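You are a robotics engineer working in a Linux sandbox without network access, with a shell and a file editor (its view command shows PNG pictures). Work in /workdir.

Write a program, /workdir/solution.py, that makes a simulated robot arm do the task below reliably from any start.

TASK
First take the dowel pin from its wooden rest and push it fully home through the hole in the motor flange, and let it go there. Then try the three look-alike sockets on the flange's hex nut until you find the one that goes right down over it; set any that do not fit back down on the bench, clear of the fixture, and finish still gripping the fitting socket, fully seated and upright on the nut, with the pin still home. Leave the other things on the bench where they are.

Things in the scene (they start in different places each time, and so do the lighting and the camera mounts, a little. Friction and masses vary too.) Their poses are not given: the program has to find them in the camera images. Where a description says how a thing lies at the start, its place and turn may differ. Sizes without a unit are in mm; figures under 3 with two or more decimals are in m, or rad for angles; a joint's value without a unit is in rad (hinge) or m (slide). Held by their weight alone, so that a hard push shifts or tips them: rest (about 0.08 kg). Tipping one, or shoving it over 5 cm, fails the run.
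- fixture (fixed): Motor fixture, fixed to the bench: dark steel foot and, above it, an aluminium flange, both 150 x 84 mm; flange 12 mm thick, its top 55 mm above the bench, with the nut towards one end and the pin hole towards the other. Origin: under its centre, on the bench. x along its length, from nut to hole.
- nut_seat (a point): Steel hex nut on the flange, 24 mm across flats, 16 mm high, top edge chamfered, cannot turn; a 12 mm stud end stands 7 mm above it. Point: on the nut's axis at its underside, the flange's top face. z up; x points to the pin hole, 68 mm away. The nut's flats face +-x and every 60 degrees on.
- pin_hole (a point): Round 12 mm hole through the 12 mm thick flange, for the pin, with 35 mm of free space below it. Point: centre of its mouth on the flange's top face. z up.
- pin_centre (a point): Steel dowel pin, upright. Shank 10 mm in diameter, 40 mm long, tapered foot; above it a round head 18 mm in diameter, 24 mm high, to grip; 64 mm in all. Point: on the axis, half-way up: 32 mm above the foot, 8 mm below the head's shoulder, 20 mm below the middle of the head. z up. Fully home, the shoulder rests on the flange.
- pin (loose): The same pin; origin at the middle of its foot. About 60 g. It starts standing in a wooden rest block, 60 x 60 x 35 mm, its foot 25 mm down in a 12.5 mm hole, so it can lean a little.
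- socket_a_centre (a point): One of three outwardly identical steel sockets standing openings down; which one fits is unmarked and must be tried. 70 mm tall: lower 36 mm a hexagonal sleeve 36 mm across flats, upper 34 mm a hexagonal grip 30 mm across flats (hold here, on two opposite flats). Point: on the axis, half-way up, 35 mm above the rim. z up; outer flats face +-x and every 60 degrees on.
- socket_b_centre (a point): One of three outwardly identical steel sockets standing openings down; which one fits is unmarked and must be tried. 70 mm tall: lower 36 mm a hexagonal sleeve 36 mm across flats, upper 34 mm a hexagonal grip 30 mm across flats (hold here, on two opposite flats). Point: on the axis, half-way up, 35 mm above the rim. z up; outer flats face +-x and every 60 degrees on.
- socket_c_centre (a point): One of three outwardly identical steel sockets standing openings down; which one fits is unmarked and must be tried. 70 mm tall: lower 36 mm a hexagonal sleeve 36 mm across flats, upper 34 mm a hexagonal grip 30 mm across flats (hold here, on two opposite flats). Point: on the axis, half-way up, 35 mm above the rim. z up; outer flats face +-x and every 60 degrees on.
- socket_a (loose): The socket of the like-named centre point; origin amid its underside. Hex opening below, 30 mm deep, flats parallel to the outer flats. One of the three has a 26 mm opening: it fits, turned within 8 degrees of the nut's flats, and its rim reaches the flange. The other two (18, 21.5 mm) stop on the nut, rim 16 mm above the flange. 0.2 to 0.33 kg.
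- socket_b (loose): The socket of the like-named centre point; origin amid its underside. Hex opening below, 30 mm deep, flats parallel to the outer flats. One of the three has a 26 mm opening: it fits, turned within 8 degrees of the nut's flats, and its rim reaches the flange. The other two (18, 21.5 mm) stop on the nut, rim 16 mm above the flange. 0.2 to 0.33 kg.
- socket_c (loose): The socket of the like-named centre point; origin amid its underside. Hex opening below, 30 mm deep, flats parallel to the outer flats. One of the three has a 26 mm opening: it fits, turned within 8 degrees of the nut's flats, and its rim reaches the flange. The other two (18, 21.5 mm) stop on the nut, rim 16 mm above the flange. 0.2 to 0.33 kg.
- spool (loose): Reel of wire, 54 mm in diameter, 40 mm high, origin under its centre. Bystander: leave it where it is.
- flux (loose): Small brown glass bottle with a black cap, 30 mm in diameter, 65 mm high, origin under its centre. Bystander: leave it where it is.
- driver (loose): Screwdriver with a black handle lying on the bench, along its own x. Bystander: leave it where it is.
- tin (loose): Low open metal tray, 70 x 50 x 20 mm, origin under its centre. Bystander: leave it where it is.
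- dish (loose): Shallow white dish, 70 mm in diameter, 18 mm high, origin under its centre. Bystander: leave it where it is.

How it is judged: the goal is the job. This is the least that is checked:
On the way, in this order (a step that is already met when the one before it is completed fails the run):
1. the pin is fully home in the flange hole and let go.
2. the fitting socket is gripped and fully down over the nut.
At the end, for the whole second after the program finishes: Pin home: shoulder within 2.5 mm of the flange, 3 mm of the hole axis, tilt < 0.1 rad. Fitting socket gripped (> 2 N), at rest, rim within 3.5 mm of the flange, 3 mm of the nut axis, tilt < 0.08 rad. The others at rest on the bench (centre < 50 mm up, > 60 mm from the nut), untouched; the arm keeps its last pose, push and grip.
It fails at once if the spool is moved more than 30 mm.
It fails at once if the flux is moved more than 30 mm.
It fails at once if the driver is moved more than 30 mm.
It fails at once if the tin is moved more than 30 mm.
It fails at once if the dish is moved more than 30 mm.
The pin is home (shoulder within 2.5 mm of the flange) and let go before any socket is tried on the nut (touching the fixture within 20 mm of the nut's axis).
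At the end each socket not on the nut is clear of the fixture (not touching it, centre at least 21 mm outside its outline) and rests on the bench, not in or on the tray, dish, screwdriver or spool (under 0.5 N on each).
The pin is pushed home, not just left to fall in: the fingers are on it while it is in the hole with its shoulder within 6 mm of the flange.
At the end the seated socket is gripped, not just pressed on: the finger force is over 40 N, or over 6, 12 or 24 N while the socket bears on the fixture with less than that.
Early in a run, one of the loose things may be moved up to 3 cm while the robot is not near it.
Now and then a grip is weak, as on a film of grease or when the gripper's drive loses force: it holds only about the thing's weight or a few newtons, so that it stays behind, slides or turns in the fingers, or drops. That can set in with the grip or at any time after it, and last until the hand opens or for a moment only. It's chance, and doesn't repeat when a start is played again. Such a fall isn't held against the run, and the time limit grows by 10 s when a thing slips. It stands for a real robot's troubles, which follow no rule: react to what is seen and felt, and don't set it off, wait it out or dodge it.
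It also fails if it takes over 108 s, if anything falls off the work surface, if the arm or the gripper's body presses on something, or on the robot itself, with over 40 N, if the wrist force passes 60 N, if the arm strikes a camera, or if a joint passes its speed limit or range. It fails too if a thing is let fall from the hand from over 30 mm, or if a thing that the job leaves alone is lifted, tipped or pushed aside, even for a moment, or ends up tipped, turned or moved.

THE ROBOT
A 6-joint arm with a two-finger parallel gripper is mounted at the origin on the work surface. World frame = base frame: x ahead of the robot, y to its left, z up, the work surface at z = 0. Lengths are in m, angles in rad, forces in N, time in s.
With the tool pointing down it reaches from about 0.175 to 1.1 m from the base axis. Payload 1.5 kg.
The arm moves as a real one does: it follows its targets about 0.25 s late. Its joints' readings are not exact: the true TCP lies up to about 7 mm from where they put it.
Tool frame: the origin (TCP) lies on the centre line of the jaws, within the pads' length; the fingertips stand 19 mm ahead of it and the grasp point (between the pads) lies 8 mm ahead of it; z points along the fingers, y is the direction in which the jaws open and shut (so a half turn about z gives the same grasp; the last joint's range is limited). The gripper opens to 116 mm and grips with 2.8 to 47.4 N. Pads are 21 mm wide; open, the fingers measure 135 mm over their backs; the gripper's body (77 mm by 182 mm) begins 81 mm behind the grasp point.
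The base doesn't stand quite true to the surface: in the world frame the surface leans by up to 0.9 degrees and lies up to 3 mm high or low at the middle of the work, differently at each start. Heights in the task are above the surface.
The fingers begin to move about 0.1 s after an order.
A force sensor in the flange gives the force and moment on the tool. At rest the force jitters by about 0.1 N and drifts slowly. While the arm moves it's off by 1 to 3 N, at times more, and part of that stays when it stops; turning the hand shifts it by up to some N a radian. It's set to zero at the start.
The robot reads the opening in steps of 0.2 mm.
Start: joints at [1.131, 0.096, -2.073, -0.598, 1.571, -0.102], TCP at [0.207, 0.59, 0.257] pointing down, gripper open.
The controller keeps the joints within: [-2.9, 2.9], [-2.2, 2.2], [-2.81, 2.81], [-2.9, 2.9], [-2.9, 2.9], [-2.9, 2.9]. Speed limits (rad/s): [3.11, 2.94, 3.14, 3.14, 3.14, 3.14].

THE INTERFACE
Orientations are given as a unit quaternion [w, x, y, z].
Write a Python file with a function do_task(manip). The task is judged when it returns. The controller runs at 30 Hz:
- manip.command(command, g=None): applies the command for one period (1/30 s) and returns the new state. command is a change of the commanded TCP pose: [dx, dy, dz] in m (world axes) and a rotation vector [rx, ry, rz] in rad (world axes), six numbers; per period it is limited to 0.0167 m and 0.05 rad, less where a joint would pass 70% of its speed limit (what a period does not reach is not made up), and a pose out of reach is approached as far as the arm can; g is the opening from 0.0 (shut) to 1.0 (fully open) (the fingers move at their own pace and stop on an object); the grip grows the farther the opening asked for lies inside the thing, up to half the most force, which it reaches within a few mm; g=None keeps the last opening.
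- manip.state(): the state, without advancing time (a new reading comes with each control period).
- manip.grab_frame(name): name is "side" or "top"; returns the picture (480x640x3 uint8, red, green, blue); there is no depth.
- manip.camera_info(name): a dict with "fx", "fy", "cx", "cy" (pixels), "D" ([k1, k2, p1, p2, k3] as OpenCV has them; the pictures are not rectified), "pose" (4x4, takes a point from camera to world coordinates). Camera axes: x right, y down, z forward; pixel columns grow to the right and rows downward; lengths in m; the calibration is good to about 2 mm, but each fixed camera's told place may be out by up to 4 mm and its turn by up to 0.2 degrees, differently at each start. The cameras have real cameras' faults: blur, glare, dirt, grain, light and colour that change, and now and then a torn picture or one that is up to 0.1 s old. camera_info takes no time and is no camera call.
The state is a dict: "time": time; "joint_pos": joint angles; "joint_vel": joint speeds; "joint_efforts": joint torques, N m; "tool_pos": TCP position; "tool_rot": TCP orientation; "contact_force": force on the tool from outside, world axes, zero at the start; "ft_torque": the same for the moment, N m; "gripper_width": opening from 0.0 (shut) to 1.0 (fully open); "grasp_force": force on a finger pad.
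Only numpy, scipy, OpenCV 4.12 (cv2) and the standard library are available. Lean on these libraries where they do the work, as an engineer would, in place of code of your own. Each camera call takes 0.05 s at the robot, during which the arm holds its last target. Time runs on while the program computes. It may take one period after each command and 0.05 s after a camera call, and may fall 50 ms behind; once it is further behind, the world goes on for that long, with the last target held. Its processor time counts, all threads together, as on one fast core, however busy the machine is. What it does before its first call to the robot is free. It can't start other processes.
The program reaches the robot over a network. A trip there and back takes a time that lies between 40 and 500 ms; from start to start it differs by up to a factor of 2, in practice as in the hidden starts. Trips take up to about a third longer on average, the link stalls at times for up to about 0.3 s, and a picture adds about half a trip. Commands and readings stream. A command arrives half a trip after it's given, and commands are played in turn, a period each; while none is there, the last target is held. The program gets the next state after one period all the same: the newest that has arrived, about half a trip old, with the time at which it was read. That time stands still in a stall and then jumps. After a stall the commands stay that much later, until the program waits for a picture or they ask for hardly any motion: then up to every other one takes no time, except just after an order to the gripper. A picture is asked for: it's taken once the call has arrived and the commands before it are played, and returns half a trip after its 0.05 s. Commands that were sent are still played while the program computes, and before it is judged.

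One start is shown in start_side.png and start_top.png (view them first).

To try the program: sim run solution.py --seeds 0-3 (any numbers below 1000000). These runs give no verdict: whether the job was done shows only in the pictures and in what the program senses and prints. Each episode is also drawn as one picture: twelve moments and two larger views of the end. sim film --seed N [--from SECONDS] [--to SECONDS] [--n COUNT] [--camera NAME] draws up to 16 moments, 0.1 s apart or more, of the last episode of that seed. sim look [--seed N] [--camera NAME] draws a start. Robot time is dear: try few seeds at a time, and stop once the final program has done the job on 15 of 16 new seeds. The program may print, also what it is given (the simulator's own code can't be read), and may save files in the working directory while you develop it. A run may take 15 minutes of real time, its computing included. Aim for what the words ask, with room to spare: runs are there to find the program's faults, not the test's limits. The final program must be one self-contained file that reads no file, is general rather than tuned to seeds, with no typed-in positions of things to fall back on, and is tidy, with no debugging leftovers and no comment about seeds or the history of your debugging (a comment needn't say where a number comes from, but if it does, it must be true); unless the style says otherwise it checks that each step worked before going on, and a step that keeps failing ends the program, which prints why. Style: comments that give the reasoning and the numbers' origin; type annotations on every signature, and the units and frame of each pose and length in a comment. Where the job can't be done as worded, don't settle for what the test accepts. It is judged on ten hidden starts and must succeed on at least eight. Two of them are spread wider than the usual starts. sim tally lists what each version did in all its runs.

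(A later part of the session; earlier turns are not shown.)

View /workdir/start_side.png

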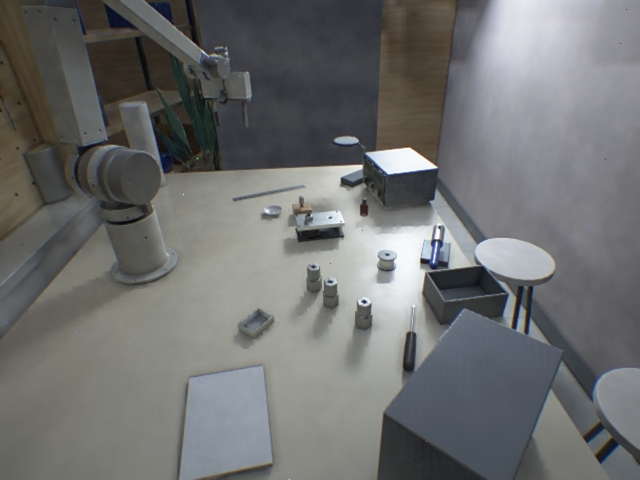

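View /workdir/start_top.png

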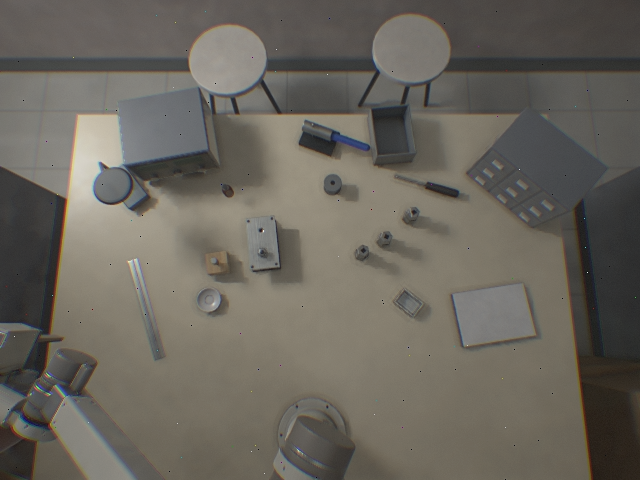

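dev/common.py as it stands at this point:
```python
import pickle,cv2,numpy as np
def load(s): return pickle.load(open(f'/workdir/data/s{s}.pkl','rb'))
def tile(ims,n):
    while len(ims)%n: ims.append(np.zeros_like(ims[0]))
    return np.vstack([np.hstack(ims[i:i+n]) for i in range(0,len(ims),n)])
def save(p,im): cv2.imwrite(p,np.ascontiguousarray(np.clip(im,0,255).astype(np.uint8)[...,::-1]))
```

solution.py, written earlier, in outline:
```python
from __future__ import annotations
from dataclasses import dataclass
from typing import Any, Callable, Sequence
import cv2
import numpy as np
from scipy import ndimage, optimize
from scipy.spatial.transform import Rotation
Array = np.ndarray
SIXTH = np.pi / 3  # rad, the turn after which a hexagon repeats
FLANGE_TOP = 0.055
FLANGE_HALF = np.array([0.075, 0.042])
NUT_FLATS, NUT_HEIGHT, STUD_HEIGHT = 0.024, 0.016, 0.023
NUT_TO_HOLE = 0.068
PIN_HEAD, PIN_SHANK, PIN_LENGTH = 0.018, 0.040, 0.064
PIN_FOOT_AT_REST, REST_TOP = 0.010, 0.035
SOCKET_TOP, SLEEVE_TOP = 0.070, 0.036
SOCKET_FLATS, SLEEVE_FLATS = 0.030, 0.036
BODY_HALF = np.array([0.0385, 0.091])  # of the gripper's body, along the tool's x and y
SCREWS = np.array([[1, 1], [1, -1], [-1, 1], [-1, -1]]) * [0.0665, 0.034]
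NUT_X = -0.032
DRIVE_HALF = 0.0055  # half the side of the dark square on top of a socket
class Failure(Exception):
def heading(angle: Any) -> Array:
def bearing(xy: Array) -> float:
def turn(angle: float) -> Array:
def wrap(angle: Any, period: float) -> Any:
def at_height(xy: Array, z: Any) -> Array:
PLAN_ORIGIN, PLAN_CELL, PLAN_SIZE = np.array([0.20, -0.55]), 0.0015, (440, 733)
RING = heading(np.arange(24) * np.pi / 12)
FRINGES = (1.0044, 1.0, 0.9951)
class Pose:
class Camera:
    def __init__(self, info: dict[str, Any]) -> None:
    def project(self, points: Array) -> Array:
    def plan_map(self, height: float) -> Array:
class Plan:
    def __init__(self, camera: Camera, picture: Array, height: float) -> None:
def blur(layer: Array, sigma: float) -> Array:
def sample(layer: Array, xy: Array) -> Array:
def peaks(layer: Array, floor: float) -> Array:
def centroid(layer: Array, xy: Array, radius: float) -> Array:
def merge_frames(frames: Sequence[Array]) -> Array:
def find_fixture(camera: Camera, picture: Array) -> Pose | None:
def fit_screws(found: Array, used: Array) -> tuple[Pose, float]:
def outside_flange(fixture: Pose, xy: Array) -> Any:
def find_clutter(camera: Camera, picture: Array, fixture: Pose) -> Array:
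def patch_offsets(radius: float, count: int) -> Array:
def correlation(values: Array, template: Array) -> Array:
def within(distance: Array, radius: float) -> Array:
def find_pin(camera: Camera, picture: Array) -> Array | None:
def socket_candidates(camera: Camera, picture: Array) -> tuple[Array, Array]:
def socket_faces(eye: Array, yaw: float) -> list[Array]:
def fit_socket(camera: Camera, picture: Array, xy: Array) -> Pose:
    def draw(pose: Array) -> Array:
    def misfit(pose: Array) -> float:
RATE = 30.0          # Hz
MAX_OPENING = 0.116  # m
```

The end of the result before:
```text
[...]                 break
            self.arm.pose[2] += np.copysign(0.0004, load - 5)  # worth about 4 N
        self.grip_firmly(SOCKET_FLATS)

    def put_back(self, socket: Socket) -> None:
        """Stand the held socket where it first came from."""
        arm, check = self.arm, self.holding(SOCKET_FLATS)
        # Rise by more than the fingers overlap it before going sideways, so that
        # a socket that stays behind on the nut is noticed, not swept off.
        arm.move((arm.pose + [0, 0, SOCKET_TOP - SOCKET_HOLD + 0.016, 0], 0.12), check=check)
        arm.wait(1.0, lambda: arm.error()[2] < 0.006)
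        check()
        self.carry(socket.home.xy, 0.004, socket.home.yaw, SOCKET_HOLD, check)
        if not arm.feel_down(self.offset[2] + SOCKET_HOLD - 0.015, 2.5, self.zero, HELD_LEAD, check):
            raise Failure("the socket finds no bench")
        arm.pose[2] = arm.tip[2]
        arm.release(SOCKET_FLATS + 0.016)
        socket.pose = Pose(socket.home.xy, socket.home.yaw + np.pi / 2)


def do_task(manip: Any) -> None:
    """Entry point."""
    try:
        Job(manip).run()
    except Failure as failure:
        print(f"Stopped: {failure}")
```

```bash
cd /workdir/dev; cat > spool.py <<'E'
from common import *
import sys
sys.path.insert(0,'..'); from solution import *
np.set_printoptions(precision=3,suppress=True,linewidth=200)
cam=Camera(load(5)['info']['top']); Z=np.load('/tmp/ps.npz'); D=[];T=[]
for s in range(140):
    im=merge_frames([cv2.imread(f'../looks/top_{s}.png')[...,::-1]]); plan=Plan(cam,im,.04); fx=find_fixture(cam,im)
    c=peaks(blur(plan.grey,.008)-blur(plan.grey,.004),.01); c=c[(np.abs(c-[.72,-.04])<.09).all(1)]; c=c[outside_flange(fx,c)>.02]
    sc=sample(plan.steel,c[:,None]+.02*RING).min(1)-sample(plan.steel,c[:,None]+.034*RING).mean(1)*.5
    p=c[sc.argmax()]; d=np.linalg.norm(Z['S'][s]-p,axis=1).min(); D.append(d)
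    u=np.rint(cam.project(np.r_[p,.04])).astype(int); cr=im[u[1]-35:u[1]+45,u[0]-40:u[0]+40]; T.append(cv2.resize(cr*130/cr.mean(),None,fx=2,fy=2))
o=np.argsort(D)[:16]; print(o,np.array(D)[o]); save('/tmp/a.png',tile([T[i] for i in o],8))
S=Z['S']; print('socket spacing',np.sort([np.linalg.norm(s[i]-s[j]) for s in S for i,j in((0,1),(0,2),(1,2))])[:8])
E
python3 spool.py
```

View /tmp/a.png

```text
[ 14  56  45 109  18 104 128  76 122 120  10  83  37  75  85   0] [0.009 0.076 0.077 0.078 0.079 0.079 0.079 0.082 0.084 0.086 0.087 0.092 0.093 0.093 0.094 0.096]
socket spacing [0.069 0.07  0.071 0.071 0.071 0.071 0.072 0.073]
```

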